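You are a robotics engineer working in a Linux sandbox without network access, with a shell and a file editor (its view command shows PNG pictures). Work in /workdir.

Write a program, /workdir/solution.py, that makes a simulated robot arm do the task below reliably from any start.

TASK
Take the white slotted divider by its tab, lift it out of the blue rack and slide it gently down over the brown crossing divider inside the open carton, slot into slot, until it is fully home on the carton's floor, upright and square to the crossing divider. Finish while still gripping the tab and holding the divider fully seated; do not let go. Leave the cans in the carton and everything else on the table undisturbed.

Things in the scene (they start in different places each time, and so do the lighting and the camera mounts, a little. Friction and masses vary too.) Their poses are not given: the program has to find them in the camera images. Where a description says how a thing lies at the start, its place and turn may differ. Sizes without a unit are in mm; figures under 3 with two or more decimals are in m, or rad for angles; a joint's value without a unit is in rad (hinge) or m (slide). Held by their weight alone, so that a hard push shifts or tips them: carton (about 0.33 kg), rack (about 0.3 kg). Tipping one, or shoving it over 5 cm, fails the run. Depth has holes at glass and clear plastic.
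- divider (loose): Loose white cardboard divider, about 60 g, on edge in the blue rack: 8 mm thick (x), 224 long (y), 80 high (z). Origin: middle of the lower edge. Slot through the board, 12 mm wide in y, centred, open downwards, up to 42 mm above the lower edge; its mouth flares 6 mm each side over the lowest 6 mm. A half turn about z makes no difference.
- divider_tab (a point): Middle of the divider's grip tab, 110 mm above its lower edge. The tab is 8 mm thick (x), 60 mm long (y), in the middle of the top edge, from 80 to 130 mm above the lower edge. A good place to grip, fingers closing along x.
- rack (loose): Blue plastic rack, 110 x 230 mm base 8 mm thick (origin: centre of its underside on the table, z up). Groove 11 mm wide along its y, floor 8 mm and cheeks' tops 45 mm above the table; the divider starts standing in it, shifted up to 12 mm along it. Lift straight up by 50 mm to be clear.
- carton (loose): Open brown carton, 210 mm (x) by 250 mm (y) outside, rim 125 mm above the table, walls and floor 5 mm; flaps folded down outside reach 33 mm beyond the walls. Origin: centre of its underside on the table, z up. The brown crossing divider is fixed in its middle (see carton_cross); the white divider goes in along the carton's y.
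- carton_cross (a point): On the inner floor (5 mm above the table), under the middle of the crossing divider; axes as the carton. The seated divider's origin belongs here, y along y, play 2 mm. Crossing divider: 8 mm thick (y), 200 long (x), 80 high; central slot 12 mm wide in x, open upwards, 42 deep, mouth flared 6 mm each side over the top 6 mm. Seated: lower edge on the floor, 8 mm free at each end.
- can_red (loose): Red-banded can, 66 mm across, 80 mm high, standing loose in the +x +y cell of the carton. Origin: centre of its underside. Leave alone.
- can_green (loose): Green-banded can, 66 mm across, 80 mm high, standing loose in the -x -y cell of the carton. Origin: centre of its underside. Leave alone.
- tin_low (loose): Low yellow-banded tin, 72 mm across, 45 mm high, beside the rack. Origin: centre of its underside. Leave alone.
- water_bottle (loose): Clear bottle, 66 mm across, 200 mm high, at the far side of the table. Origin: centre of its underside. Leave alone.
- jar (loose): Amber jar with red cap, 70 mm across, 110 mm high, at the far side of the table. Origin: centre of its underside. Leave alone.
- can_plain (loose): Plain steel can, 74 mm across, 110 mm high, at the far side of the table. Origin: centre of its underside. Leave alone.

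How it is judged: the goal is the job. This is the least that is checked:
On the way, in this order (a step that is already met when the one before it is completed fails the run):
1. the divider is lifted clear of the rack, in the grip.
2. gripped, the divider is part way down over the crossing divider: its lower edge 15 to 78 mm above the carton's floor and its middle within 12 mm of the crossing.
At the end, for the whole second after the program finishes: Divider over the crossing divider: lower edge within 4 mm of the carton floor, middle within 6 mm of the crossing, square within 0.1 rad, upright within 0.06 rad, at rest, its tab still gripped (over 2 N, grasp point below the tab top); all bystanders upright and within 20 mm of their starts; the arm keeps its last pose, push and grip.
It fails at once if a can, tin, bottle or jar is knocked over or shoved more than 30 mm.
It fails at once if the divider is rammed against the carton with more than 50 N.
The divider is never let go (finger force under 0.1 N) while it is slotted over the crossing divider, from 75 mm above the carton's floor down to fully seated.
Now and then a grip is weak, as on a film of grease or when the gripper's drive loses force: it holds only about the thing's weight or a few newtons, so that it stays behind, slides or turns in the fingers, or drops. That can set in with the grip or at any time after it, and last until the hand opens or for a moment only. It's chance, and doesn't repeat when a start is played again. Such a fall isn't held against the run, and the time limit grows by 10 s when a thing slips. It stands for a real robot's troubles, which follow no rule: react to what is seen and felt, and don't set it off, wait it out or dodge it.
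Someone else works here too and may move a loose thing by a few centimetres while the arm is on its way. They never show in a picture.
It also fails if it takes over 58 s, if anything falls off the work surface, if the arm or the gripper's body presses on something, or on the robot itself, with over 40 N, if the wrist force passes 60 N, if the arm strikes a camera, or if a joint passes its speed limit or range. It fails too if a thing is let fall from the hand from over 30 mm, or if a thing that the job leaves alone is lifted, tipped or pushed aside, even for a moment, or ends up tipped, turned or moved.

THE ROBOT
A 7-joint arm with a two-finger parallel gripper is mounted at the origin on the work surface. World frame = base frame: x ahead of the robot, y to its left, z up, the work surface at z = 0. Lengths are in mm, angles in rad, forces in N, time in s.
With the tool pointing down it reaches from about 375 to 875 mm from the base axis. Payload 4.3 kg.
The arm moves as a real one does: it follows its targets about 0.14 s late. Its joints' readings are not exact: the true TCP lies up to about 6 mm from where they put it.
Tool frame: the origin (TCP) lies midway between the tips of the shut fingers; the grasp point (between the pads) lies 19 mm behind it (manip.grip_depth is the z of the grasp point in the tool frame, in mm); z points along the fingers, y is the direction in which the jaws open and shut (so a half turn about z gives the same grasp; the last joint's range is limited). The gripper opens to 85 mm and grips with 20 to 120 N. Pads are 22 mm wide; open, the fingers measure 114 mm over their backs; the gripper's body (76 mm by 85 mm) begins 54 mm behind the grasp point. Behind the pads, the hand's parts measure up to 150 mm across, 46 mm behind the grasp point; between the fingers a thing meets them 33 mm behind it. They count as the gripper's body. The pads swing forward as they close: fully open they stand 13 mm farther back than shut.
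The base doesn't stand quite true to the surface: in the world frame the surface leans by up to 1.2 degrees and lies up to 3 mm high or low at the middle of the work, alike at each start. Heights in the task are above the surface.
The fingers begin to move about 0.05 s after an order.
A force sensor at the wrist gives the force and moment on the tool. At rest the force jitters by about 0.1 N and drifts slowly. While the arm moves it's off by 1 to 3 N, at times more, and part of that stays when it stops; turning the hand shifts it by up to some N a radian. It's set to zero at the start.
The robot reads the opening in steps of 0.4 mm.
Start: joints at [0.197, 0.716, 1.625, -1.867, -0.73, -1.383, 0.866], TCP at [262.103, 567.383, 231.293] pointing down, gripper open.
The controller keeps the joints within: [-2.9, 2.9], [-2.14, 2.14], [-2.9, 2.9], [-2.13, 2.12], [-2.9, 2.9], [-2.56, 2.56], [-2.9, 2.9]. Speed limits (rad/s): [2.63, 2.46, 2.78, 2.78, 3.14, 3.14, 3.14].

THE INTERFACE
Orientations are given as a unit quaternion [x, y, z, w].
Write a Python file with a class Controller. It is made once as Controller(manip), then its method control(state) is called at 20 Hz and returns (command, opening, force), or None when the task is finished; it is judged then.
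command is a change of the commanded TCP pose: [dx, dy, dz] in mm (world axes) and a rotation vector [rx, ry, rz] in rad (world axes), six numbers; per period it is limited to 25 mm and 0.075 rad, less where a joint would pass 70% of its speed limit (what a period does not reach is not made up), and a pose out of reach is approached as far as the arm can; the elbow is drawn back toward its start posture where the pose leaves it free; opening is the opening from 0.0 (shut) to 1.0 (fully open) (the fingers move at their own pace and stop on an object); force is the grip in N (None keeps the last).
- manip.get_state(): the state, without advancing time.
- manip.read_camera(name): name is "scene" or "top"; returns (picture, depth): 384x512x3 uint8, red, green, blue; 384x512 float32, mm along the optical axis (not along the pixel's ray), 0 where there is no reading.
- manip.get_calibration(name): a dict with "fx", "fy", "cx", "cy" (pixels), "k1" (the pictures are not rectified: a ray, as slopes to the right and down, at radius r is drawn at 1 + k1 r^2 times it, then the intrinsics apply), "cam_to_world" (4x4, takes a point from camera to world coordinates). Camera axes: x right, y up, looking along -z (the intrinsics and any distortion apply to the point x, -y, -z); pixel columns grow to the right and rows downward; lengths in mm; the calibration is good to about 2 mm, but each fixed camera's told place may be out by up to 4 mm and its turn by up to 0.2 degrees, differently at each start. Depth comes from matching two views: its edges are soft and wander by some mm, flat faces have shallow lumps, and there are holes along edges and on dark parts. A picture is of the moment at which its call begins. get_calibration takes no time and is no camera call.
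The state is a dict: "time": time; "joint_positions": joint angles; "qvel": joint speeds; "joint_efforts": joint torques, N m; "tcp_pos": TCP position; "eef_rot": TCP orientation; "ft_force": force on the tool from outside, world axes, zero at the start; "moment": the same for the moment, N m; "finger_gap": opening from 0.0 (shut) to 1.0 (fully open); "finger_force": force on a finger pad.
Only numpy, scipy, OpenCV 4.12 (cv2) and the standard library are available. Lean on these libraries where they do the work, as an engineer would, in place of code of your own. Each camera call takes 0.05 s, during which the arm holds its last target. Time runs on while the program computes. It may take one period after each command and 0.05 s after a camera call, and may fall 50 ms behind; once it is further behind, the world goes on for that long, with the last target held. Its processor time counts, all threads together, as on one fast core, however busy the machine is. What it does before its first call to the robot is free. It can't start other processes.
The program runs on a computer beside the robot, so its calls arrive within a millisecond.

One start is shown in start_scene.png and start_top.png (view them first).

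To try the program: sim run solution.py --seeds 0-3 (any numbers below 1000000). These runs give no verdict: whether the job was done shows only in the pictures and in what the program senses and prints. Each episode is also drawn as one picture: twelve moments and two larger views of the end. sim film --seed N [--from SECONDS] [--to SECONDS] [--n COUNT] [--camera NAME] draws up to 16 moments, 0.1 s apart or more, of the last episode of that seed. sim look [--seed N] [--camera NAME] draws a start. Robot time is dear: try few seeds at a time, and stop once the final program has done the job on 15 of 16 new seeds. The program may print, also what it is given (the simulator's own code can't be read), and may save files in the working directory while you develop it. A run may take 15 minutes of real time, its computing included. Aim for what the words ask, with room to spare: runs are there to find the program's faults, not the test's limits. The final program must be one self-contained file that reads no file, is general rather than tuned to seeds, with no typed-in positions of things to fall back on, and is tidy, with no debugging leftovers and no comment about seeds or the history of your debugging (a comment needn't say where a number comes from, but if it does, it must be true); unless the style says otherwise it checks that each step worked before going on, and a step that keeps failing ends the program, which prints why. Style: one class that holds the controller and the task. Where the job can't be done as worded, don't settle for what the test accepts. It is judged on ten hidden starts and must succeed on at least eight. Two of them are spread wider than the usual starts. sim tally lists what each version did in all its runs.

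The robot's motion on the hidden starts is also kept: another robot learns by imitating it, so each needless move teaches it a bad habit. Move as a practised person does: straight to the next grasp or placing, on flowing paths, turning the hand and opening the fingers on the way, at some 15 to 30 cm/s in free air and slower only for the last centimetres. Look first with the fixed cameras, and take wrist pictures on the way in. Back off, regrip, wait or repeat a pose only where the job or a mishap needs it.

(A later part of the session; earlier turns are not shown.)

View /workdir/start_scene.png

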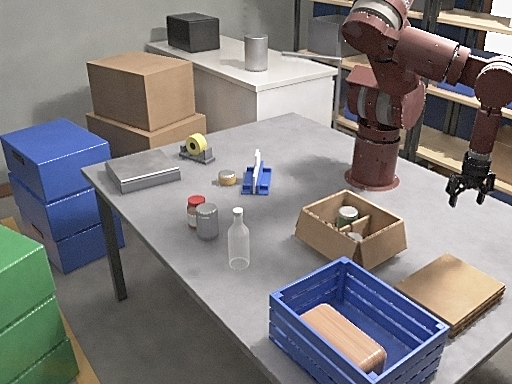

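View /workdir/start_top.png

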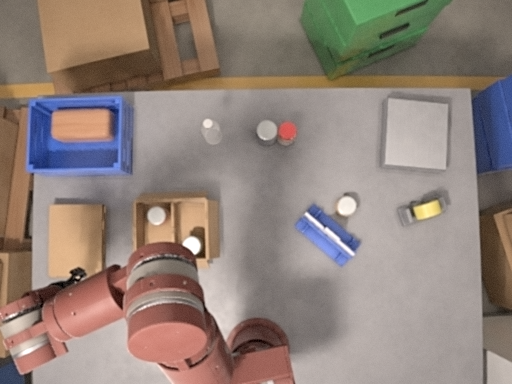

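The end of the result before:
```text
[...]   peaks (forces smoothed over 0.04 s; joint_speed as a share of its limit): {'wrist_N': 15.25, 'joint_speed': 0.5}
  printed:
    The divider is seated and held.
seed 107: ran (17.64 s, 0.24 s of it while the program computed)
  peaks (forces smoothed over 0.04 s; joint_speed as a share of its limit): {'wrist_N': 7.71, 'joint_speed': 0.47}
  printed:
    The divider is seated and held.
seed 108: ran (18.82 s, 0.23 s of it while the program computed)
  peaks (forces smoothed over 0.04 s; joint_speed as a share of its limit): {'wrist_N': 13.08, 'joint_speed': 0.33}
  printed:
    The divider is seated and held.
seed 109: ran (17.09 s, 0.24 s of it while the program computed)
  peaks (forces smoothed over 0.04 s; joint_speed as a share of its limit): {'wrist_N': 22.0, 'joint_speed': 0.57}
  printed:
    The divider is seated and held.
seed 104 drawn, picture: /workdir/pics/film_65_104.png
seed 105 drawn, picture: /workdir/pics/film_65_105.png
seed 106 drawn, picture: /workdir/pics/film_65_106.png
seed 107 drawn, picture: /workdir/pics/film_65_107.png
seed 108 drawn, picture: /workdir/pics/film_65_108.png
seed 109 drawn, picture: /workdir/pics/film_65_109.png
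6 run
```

```bash
cd /workdir && sim run solution.py --seeds 110-115
```

```text
seed 110: ran (16.09 s, 0.24 s of it while the program computed)
  peaks (forces smoothed over 0.04 s; joint_speed as a share of its limit): {'wrist_N': 7.21, 'joint_speed': 0.34}
  printed:
    The divider is seated and held.
seed 111: ran (19.72 s, 0.23 s of it while the program computed)
  peaks (forces smoothed over 0.04 s; joint_speed as a share of its limit): {'wrist_N': 6.92, 'joint_speed': 0.41}
  printed:
    The divider is seated and held.
seed 112: ran (16.45 s, 0.25 s of it while the program computed)
  peaks (forces smoothed over 0.04 s; joint_speed as a share of its limit): {'wrist_N': 9.32, 'joint_speed': 0.33}
  printed:
    The divider is seated and held.
seed 113: ran (17.8 s, 0.25 s of it while the program computed)
  peaks (forces smoothed over 0.04 s; joint_speed as a share of its limit): {'wrist_N': 14.72, 'joint_speed': 0.39}
  printed:
    The divider is seated and held.
seed 114: ran (16.22 s, 0.23 s of it while the program computed)
  peaks (forces smoothed over 0.04 s; joint_speed as a share of its limit): {'wrist_N': 17.62, 'joint_speed': 0.27}
  printed:
    The divider is seated and held.
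seed 115: ran (17.32 s, 0.22 s of it while the program computed)
  peaks (forces smoothed over 0.04 s; joint_speed as a share of its limit): {'wrist_N': 9.89, 'joint_speed': 0.36}
  printed:
    The divider is seated and held.
seed 110 drawn, picture: /workdir/pics/film_71_110.png
seed 111 drawn, picture: /workdir/pics/film_71_111.png
seed 112 drawn, picture: /workdir/pics/film_71_112.png
seed 113 drawn, picture: /workdir/pics/film_71_113.png
seed 114 drawn, picture: /workdir/pics/film_71_114.png
seed 115 drawn, picture: /workdir/pics/film_71_115.png
6 run
```

```bash
cd /workdir && python - <<'E'
import cv2,glob,numpy as np
T=[];D=[]
for s in range(100,116):
    im=cv2.imread(glob.glob('pics/film_*_%d.png'%s)[0])
    e=im[675:,600:][100:330,170:470]
    e=cv2.resize(e,(420,322),interpolation=cv2.INTER_CUBIC); cv2.putText(e,str(s),(5,20),0,.7,(0,255,255),2); T.append(e)
    a=im[0:225,0:300];b=im[450:675,900:1200]
    d=cv2.addWeighted(a,.5,b,.5,0)[55:170,80:230]
    d=cv2.resize(d,(420,322),interpolation=cv2.INTER_CUBIC); cv2.putText(d,str(s),(5,20),0,.7,(0,255,255),2); D.append(d)
for n,L in(('z.png',T),('z2.png',D)): cv2.imwrite(n,np.vstack([np.hstack(L[i:i+4]) for i in range(0,16,4)]))
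E
sim tally | tail -40; md5sum solution.py
```

View /workdir/z.png

View /workdir/z2.png

```text
version 1, grab.py: 12 runs, on seeds 0-11; peak wrist force 0 N, highest fall 0 mm, largest shift of a thing to be left alone 0 mm
version 2, rough.py: 4 runs, on seeds 0-3; peak wrist force 16 N, highest fall 0 mm, largest shift of a thing to be left alone 32 mm
version 3, dev.py: 3 runs, on seeds 0-2; peak wrist force 54 N, highest fall 0 mm, largest shift of a thing to be left alone 20 mm
version 4, push.py: 3 runs, on seeds 0-2; peak wrist force 51 N, highest fall 0 mm, largest shift of a thing to be left alone 6 mm
version 5, dev.py: 4 runs, on seeds 0-3; peak wrist force 20 N, highest fall 0 mm, largest shift of a thing to be left alone 5 mm
version 6, dev.py: 8 runs, on seeds 4-11; peak wrist force 23 N, highest fall 0 mm, largest shift of a thing to be left alone 5 mm
version 7, inj.py: 8 runs, on seeds 12-16; peak wrist force 63 N, highest fall 22 mm, largest shift of a thing to be left alone 21 mm
version 8, dev.py: 10 runs, on seeds 16-23; peak wrist force 15 N, highest fall 0 mm, largest shift of a thing to be left alone 8 mm
version 9, inj.py: 3 runs, on seeds 24-26; peak wrist force 20 N, highest fall 17 mm, largest shift of a thing to be left alone 18 mm
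version 10, solution.py as it stands: 16 runs, on seeds 100-115; peak wrist force 22 N, highest fall 0 mm, largest shift of a thing to be left alone 9 mm
35c0a6d75dc007987c715792e5222317  solution.py
```

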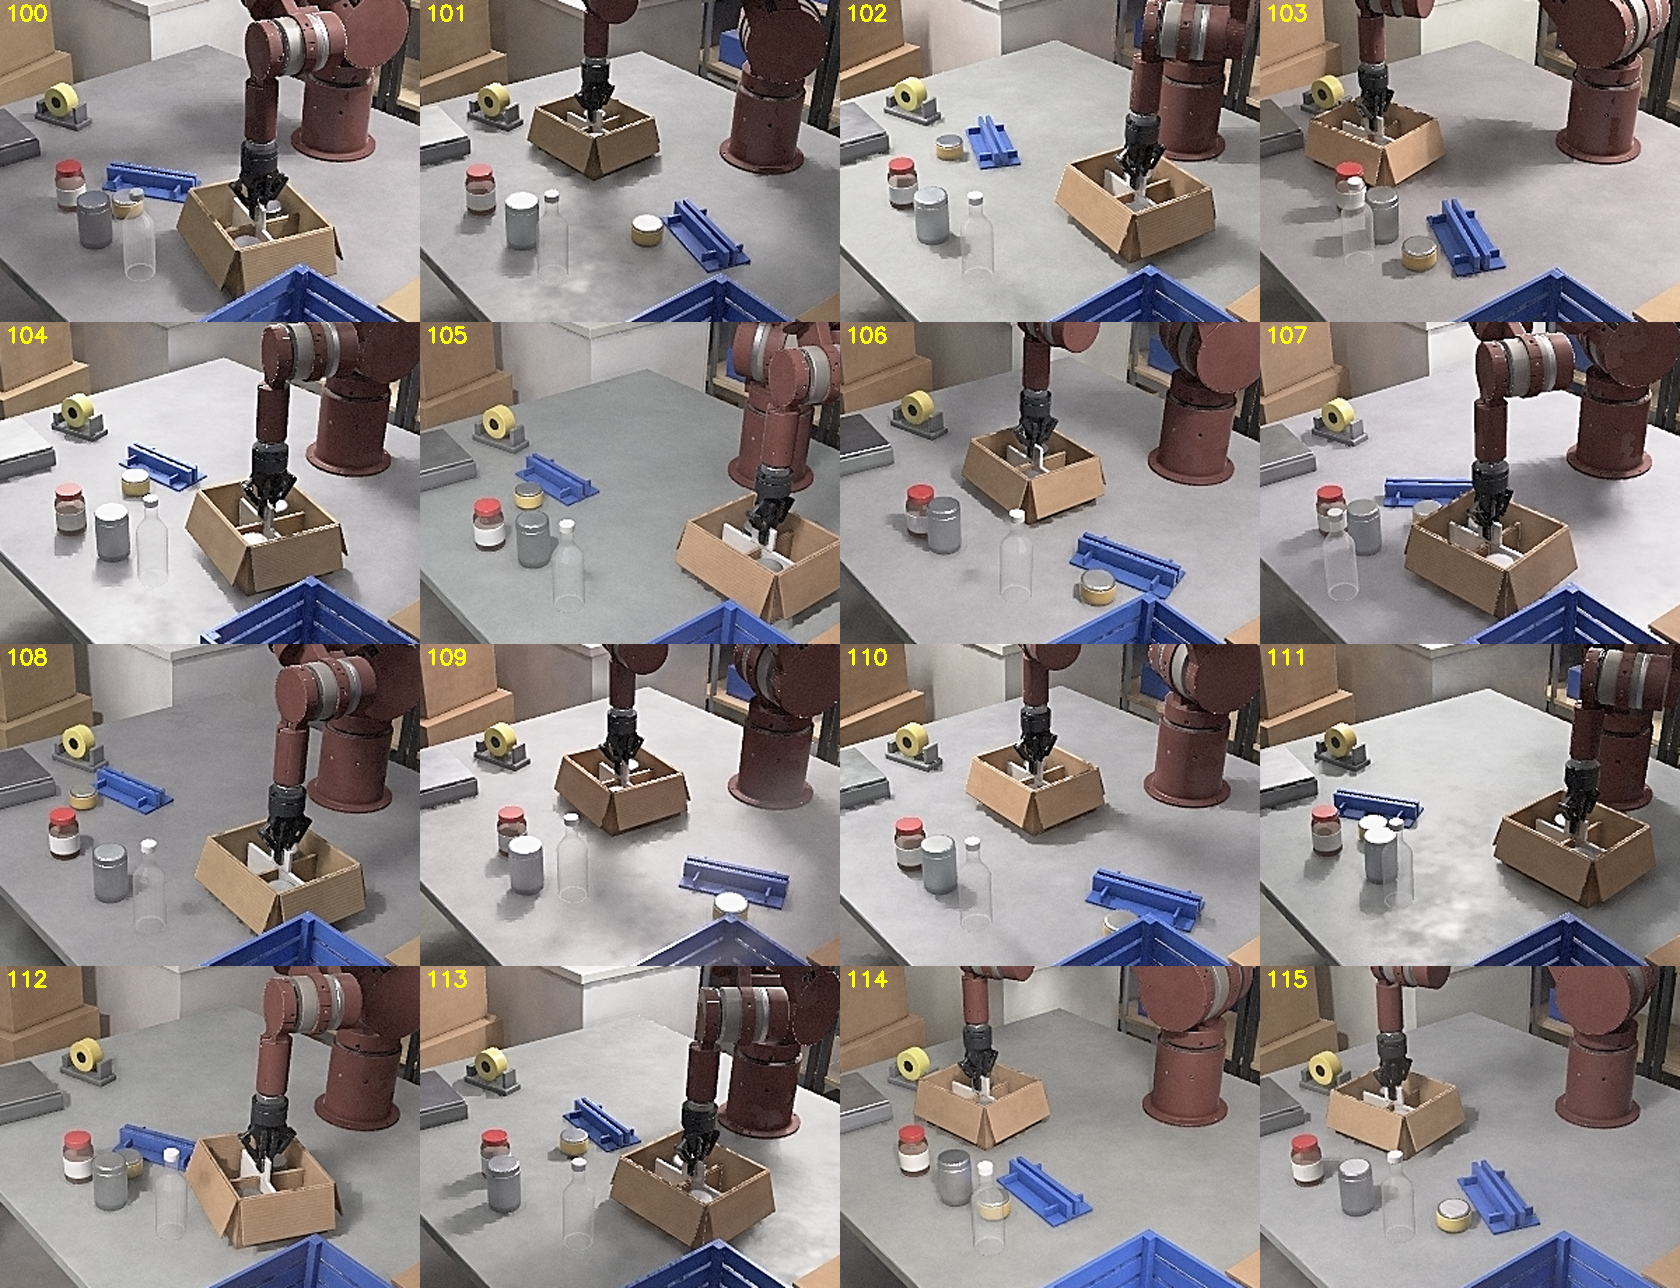

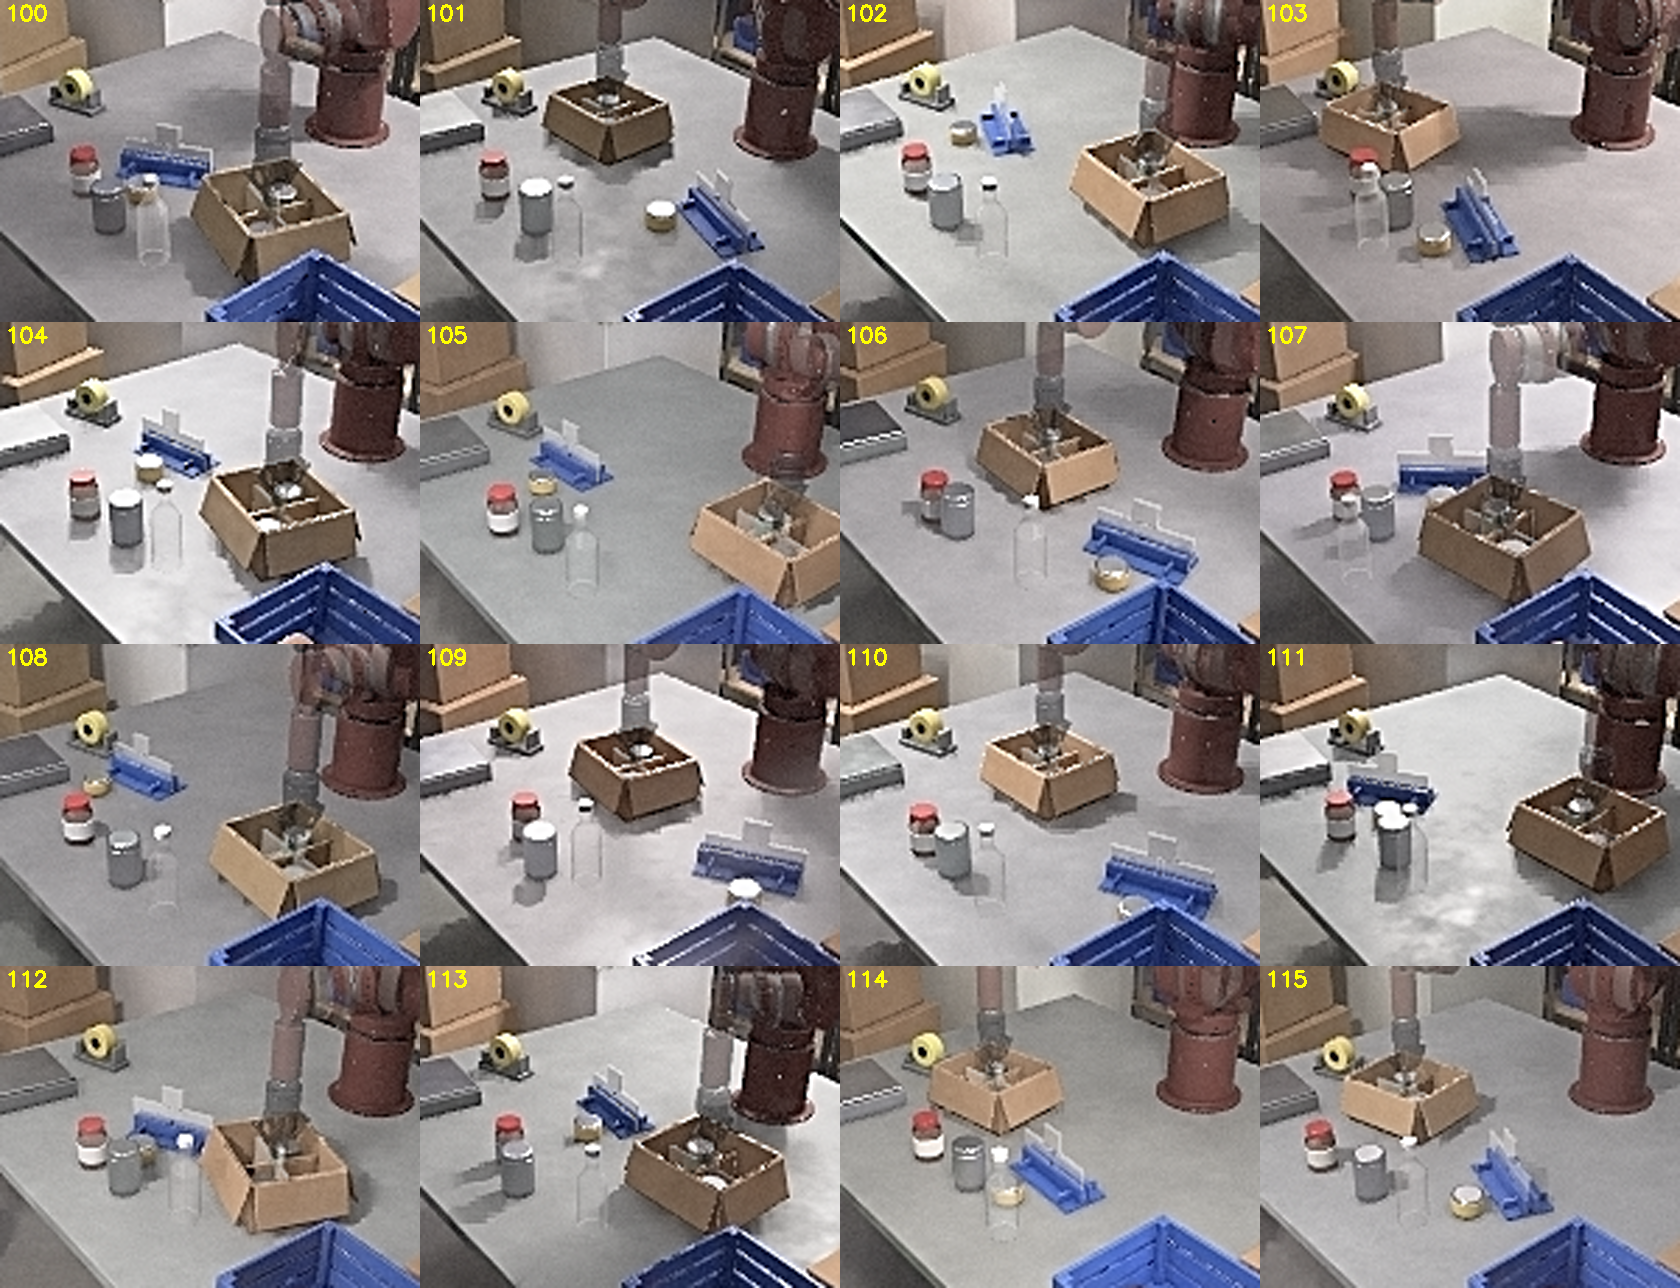

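```bash
cd /workdir && cat rackmove.py; sim film --seed 109 --from 0 --to 17 --n 2 --camera top; sim tally --help
```

```text
import pickle,sys,glob,numpy as np,solution,os
from ov import M
np.set_printoptions(suppress=True,precision=1)
def rackmove(f):
    r=pickle.load(open(f,'rb')); c=solution.Controller(M(r['cal'])); c.sense(r['L'][0]['st']); out=[]
    p,R=r['T'][3]['pose']['divider']; v=c.camera['scene']
    late=[F for F in r['F'] if F['name']=='scene' and F['phase'] in('insert',) and F['im'] is not None]
    if not late: return
    lf=[l for l in r['L'] if l['phase']=='lift' and l['h']<45]
    c.pose={'carton':r['T'][3]['pose']['carton']}
    for F in (r['F'][1],late[0]):
        v.update(name='scene',eye=r['T'][3]['eye'],R=r['T'][3]['R'],tones=solution.cv2.transform(F['im'].astype(np.float32),np.array([[0.3,0.55,0.15],[1.,0,-1]])),nearest=np.full((384,512),1e4))
        st=(p-[0,0,8],R); pr=c.spread(R,[15,15,.01,1e-4,1e-4,.05])
        for k in range(2): fit=c.fit('rack',v,st,pr); st=c.moved(st,fit['twist'])
        out.append(st[0])
    print(f,'rack moved',((out[1]-out[0])@R)[:2],'share %.2f'%fit['share'],'stray %.1f'%max(np.linalg.norm(l['st']['tcp_pos'][:2]-lf[0]['st']['tcp_pos'][:2]) for l in lf[:40]))
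for f in sorted(glob.glob('d/log_*.pkl'),key=os.path.getmtime)[-int(sys.argv[1]):]: rackmove(f)
picture: /workdir/pics/part_1_109.png
usage: sim tally [-h] [program]

positional arguments:
  program

options:
  -h, --help  show this help message and exit
```

```bash
cd /workdir && for s in $(seq 100 115); do sim film --seed $s --from 0 --to 15.5 --n 2 --camera scene; done > films.txt; cat films.txt | head -3; python -c "
import cv2;print(cv2.imread(open('films.txt').readline().split()[-1]).shape)"
```

```text
picture: /workdir/pics/part_2_100.png
picture: /workdir/pics/part_3_101.png
picture: /workdir/pics/part_4_102.png
(450, 1200, 3)
```

```bash
cd /workdir && python - <<'E'
import cv2,numpy as np
D=[]
for l in open('films.txt'):
    f=l.split()[-1]; im=cv2.imread(f); a,b=im[:,:600],im[:,600:]
    d=(cv2.absdiff(cv2.GaussianBlur(a,(3,3),0),cv2.GaussianBlur(b,(3,3),0)).max(2)*5.).clip(0,255).astype(np.uint8)
    d=cv2.addWeighted(cv2.applyColorMap(d,cv2.COLORMAP_HOT),.8,b,.35,0)[130:340,190:480]
    d=cv2.resize(d,(435,315),interpolation=cv2.INTER_CUBIC); cv2.putText(d,f[-7:-4],(5,20),0,.7,(255,255,0),2); D.append(d)
cv2.imwrite('z.png',np.vstack([np.hstack(D[i:i+4]) for i in range(0,16,4)]))
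E
```

View /workdir/z.png

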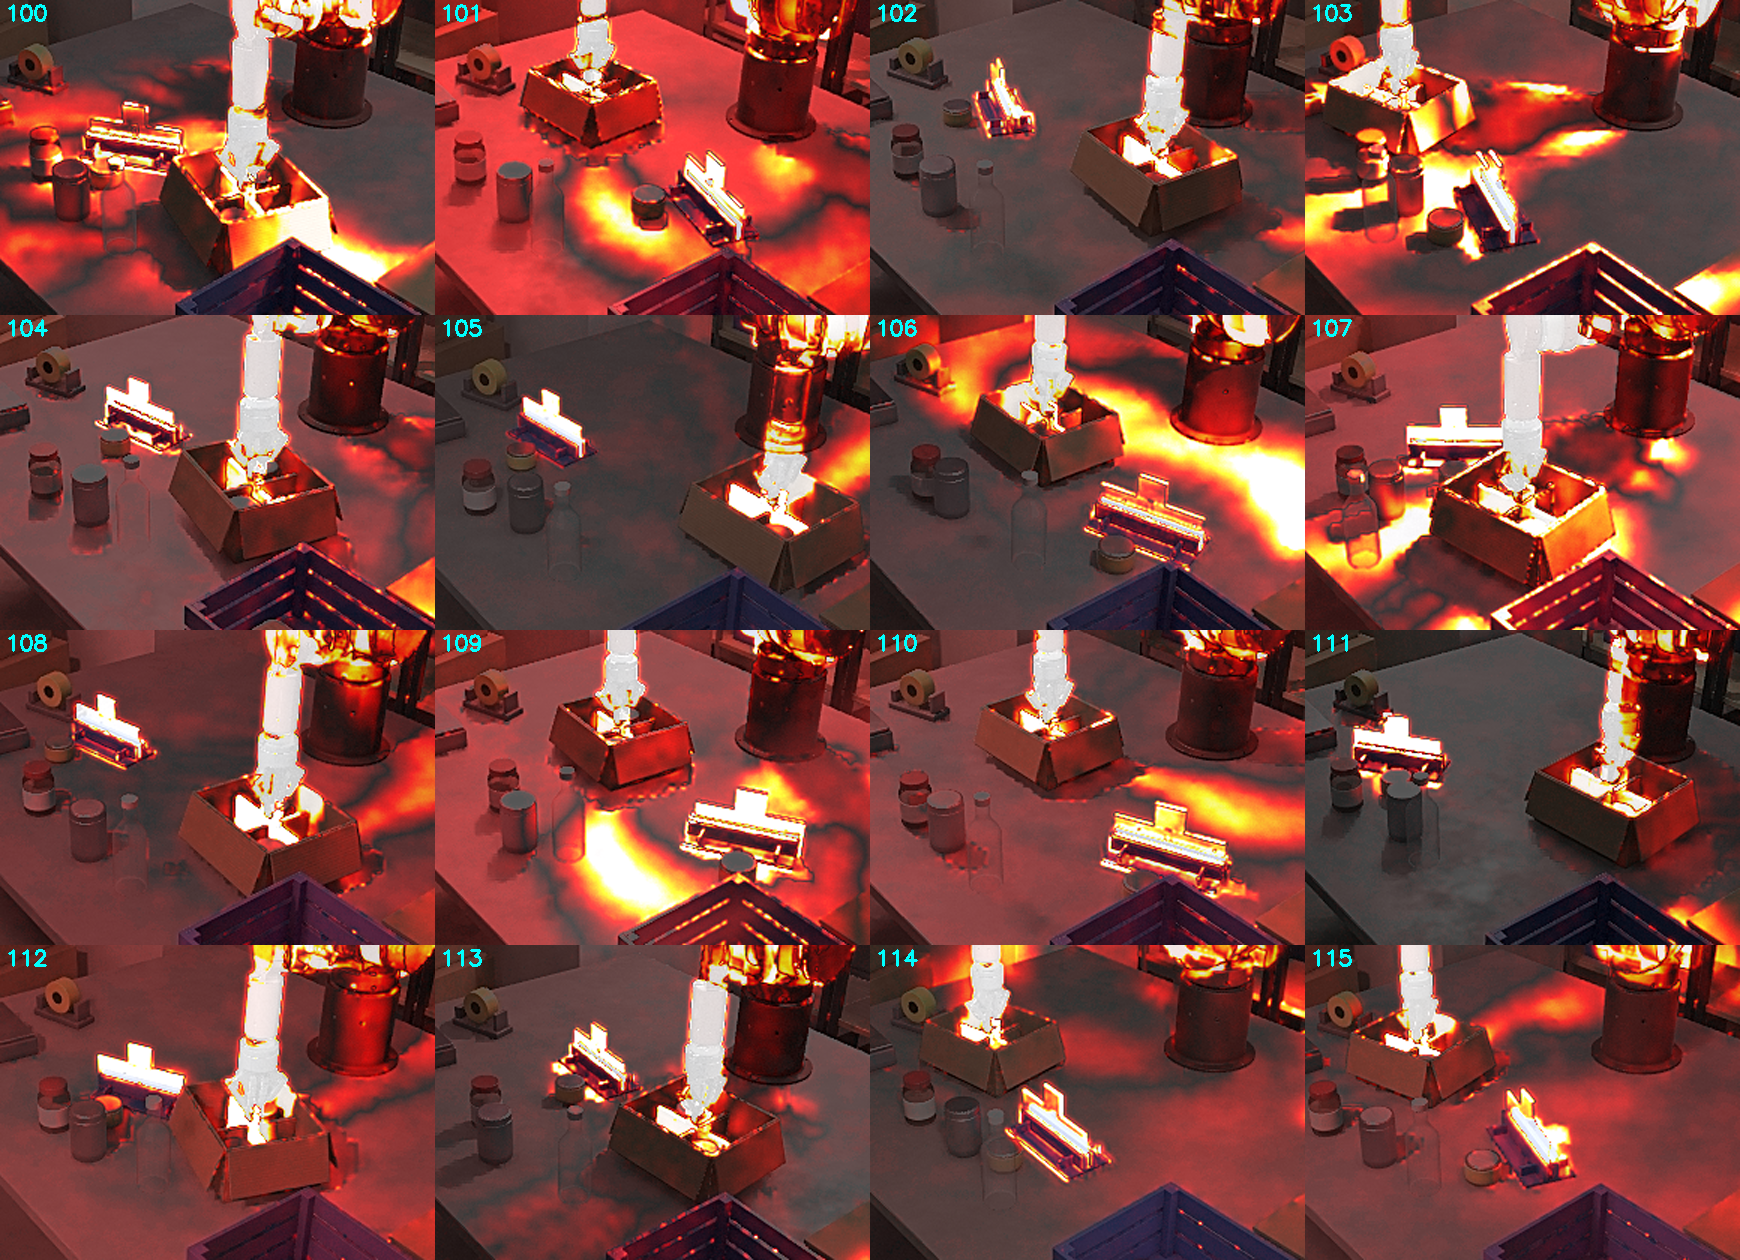

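```bash
cd /workdir && python rackmove.py 13; python - <<'E'
import pickle,glob,os,numpy as np
np.set_printoptions(suppress=True,precision=1,linewidth=200)
for f in sorted(glob.glob('d/log_*.pkl'),key=os.path.getmtime)[-7:-4]:
    L=pickle.load(open(f,'rb'))['L']; i=[k for k,l in enumerate(L) if l['phase']=='lift'][0]; a=L[i]
    p=a['st']['tcp_pos']; u=p[:2]/np.linalg.norm(p[:2]); B=np.array([[u[0],u[1],0],[-u[1],u[0],0],[0,0,1]])
    print(f,p)
    for l in L[i:i+24:2]:
        s=l['st']; print('%.2f'%s['time'],'tgt',B@(l['target'][:3]-p),'tcp',B@(s['tcp_pos']-p),'dq',(s['joint_positions']-a['st']['joint_positions'])*1e3,'F',B@(s['ft_force']-a['st']['ft_force']))
E
```

```text
d/log_4631_168.pkl rack moved [-0.4 -0.3] share 0.68 stray 380.4
d/log_4661_182.pkl rack moved [-4.3  5.5] share 0.64 stray 8.8
d/log_4708_36.pkl rack moved [-5.6  1.4] share 0.80 stray 5.2
d/log_4441_373.pkl rack moved [-8.2  0.1] share 0.71 stray 8.4
d/log_4641_22.pkl rack moved [-4.  -0.7] share 0.75 stray 7.2
d/log_4636_13.pkl rack moved [-1.4  0. ] share 0.76 stray 3.7
d/log_4518_318.pkl rack moved [-0.6  1.1] share 0.57 stray 3.3
d/log_4643_235.pkl rack moved [-2.1  0.9] share 0.63 stray 3.6
d/log_4548_99.pkl rack moved [-5.2  0.6] share 0.73 stray 6.6
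d/log_4374_259.pkl rack moved [-6.6 -0.2] share 0.65 stray 14.6
d/log_4546_36.pkl rack moved [-8.6  0.2] share 0.82 stray 11.1
d/log_4701_22.pkl rack moved [-16.1   0.2] share 0.84 stray 14.7
d/log_4518_318.pkl [536.9 293.8 100.2]
4.29 tgt [-0.4 -0.4  2.2] tcp [0. 0. 0.] dq [0. 0. 0. 0. 0. 0. 0.] F [0. 0. 0.]
4.39 tgt [-0.6 -0.4  5.7] tcp [ 0.3 -0.4  0.5] dq [ 0.3 -2.3 -1.1  0.1  0.2  1.  -1.4] F [ 0.   0.1 -0.1]
4.49 tgt [-0.4 -0.3  9.2] tcp [-0.8 -0.4  2. ] dq [ 0.4 -7.  -1.1  0.   6.1  1.  -4.1] F [1.1 0.1 0. ]
4.59 tgt [ 0.2 -0.5 12.7] tcp [-2.4  0.4  4.3] dq [  0.4 -13.8   0.2   0.   15.4   1.   -7.3] F [ 0.9 -0.4  0. ]
4.69 tgt [ 0.6 -1.2 16.9] tcp [-2.2  2.5  8.2] dq [  0.1 -20.6   5.8   0.9  23.    0.6 -11.3] F [ 0.5 -0.2 -0.3]
4.84 tgt [ 0.  -1.5 22.8] tcp [ 0.1  1.8 14.8] dq [ -3.5 -27.9  14.4   9.5  33.   -6.9 -17.3] F [0.8 0.1 0.2]
4.94 tgt [-0.5 -1.1 29.4] tcp [ 0.6  0.2 18.3] dq [ -8.  -32.6  18.5  14.2  41.1 -10.6 -21.8] F [ 0.3  0.2 -0.3]
5.09 tgt [-0.4 -0.5 37.8] tcp [-0.4 -1.1 25.7] dq [-15.4 -44.8  29.2  17.4  57.4 -16.9 -27.6] F [-0.3  0.6 -0.2]
5.19 tgt [-0.3 -0.1 48.8] tcp [-0.6 -1.  31.5] dq [-18.9 -54.2  37.3  20.5  68.6 -22.1 -32.4] F [ 0.1 -0.  -0.4]
5.34 tgt [-0.3 -0.3 66.1] tcp [-0.2  0.  43. ] dq [-24.3 -71.   52.5  30.7  91.3 -33.  -41.1] F [ 0.7 -0.2  0.3]
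5.44 tgt [-0.4 -0.5 86.5] tcp [-0.4 -0.1 52.7] dq [-30.4 -84.6  65.7  39.6 110.6 -44.3 -51.3] F [-0.3  0.4 -1.4]
5.54 tgt [ -0.5  -2.2 104.6] tcp [-1.6 -0.1 68.9] dq [ -41.6 -106.7   88.4   54.8  144.1  -64.1  -66.2] F [-0.1  0.3 -0.7]
d/log_4643_235.pkl [569.7 267.8 101.1]
4.43 tgt [-1.   0.3  1.6] tcp [0. 0. 0.] dq [0. 0. 0. 0. 0. 0. 0.] F [0. 0. 0.]
4.53 tgt [-1.1  0.4  5.1] tcp [-0.6  0.1  0.4] dq [ 0.6 -2.7 -1.6  0.   3.2  1.4 -1.5] F [-0.7  0.5 -0.6]
4.63 tgt [-0.7  0.3  8.6] tcp [-1.9  0.5  1.6] dq [ 0.6 -6.9 -1.6  0.   9.7  1.6 -4. ] F [ 0.9 -0.3 -0.9]
4.73 tgt [-0.1  0.1 12.1] tcp [-3.2  0.7  3.7] dq [  0.6 -13.3  -1.3   0.   17.5   1.6  -7.5] F [ 0.5 -0.9 -0.3]
4.83 tgt [ 0.2 -0.3 16.2] tcp [-2.8  2.1  7.3] dq [  0.6 -19.9   1.9   2.1  25.    1.6 -11.5] F [-0.8 -0.2 -0.9]
4.98 tgt [-0.4 -0.9 21.8] tcp [ 0.1  3.  14.7] dq [ -0.5 -28.5  10.   12.1  35.9  -4.6 -17.9] F [-0.3 -0.6 -0.6]
5.08 tgt [-1.1 -0.8 28.7] tcp [ 0.6  1.8 18.2] dq [ -3.9 -33.3  13.8  15.9  42.6  -8.  -21.8] F [-0.5 -0.2 -1.1]
5.23 tgt [-1.  -0.2 36.7] tcp [-1.5 -0.1 25.5] dq [-12.1 -46.1  23.6  17.9  60.2 -14.4 -27.9] F [-0.3 -0.2 -0.6]
5.33 tgt [-0.8  0.3 47.9] tcp [-1.2 -0.6 31.4] dq [-15.9 -55.6  30.8  20.9  69.7 -18.6 -32.2] F [-0.1 -0.6  0. ]
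5.48 tgt [-0.7  0.4 64.1] tcp [-1.1  0.1 43.5] dq [-20.5 -72.8  44.8  32.4  93.6 -31.5 -41.6] F [-0.3 -0.7 -0.1]
5.58 tgt [-0.8  0.2 84.7] tcp [-0.4  0.8 53.1] dq [-24.6 -85.9  56.3  41.3 109.9 -40.6 -49.8] F [-0.1  0.6 -1.4]
5.68 tgt [ -1.   -1.3 103.2] tcp [-1.6  0.6 67.4] dq [ -32.9 -105.6   74.5   54.6  138.2  -58.8  -63.1] F [-0.3 -0.3 -1.1]
d/log_4548_99.pkl [ 414.6 -279.8   99.4]
6.45 tgt [-1.9 -0.6  0.7] tcp [0. 0. 0.] dq [0. 0. 0. 0. 0. 0. 0.] F [0. 0. 0.]
6.55 tgt [-2.2 -0.7  4.2] tcp [-0.1 -0.1 -0.1] dq [-0.   0.1 -0.1 -0.   0.  -0.  -0. ] F [ 0.  -0.1  0.1]
6.65 tgt [-2.4 -0.7  7.7] tcp [-0.1 -0.2  0.3] dq [ 0.  -0.7 -0.2 -0.   0.4 -0.5 -1.6] F [-0.1 -0.1 -0.1]
6.75 tgt [-1.8 -0.6 11.2] tcp [-2.5 -0.3  2.8] dq [-0.8 -6.5  1.9 -0.   7.7 -9.6 -7.5] F [ 0.8  0.2 -0.9]
6.85 tgt [-0.9 -0.8 15.2] tcp [-4.2  0.4  6.9] dq [ -4.5 -15.8   8.2  -0.1  17.2 -19.6 -13.1] F [ 0.4  0.7 -0.6]
7.00 tgt [ 0.  -0.8 20.3] tcp [-6.2 -0.3 12.4] dq [-12.2 -27.7  17.4   0.   26.5 -33.7 -21.1] F [ 0.3  0.4 -0.2]
7.10 tgt [ 0.7 -0.4 26.2] tcp [-6.2 -1.2 15.2] dq [-16.4 -32.2  20.6   3.3  32.3 -42.1 -26.3] F [-0.2 -0.1 -0.3]
7.25 tgt [ 0.  -0.2 33.6] tcp [-2.  -0.9 22.9] dq [-22.8 -41.7  28.2  17.9  45.4 -61.5 -35.7] F [-0.5  0.2 -0.2]
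7.35 tgt [-1.4 -0.4 42.9] tcp [ 0.4 -0.1 28.4] dq [-26.3 -50.2  33.8  24.4  53.1 -71.2 -42.5] F [ 0.2 -0.5 -0.8]
7.50 tgt [-1.6 -0.6 56.8] tcp [-2.  -0.1 38.8] dq [-34.5 -71.3  43.5  29.1  74.2 -95.1 -57.5] F [-0.3  0.8 -0.6]
7.60 tgt [-1.4 -0.6 76.3] tcp [-2.3 -0.4 47.2] dq [ -40.9  -87.2   50.3   34.1   87.6 -111.6  -69.9] F [ 0.9  0.5 -0.9]
7.70 tgt [-1.3 -0.  97.1] tcp [-3.8 -0.9 60.1] dq [ -50.9 -109.    60.5   47.2  111.  -146.2  -89.7] F [ 0.3  0.4 -1.6]
```

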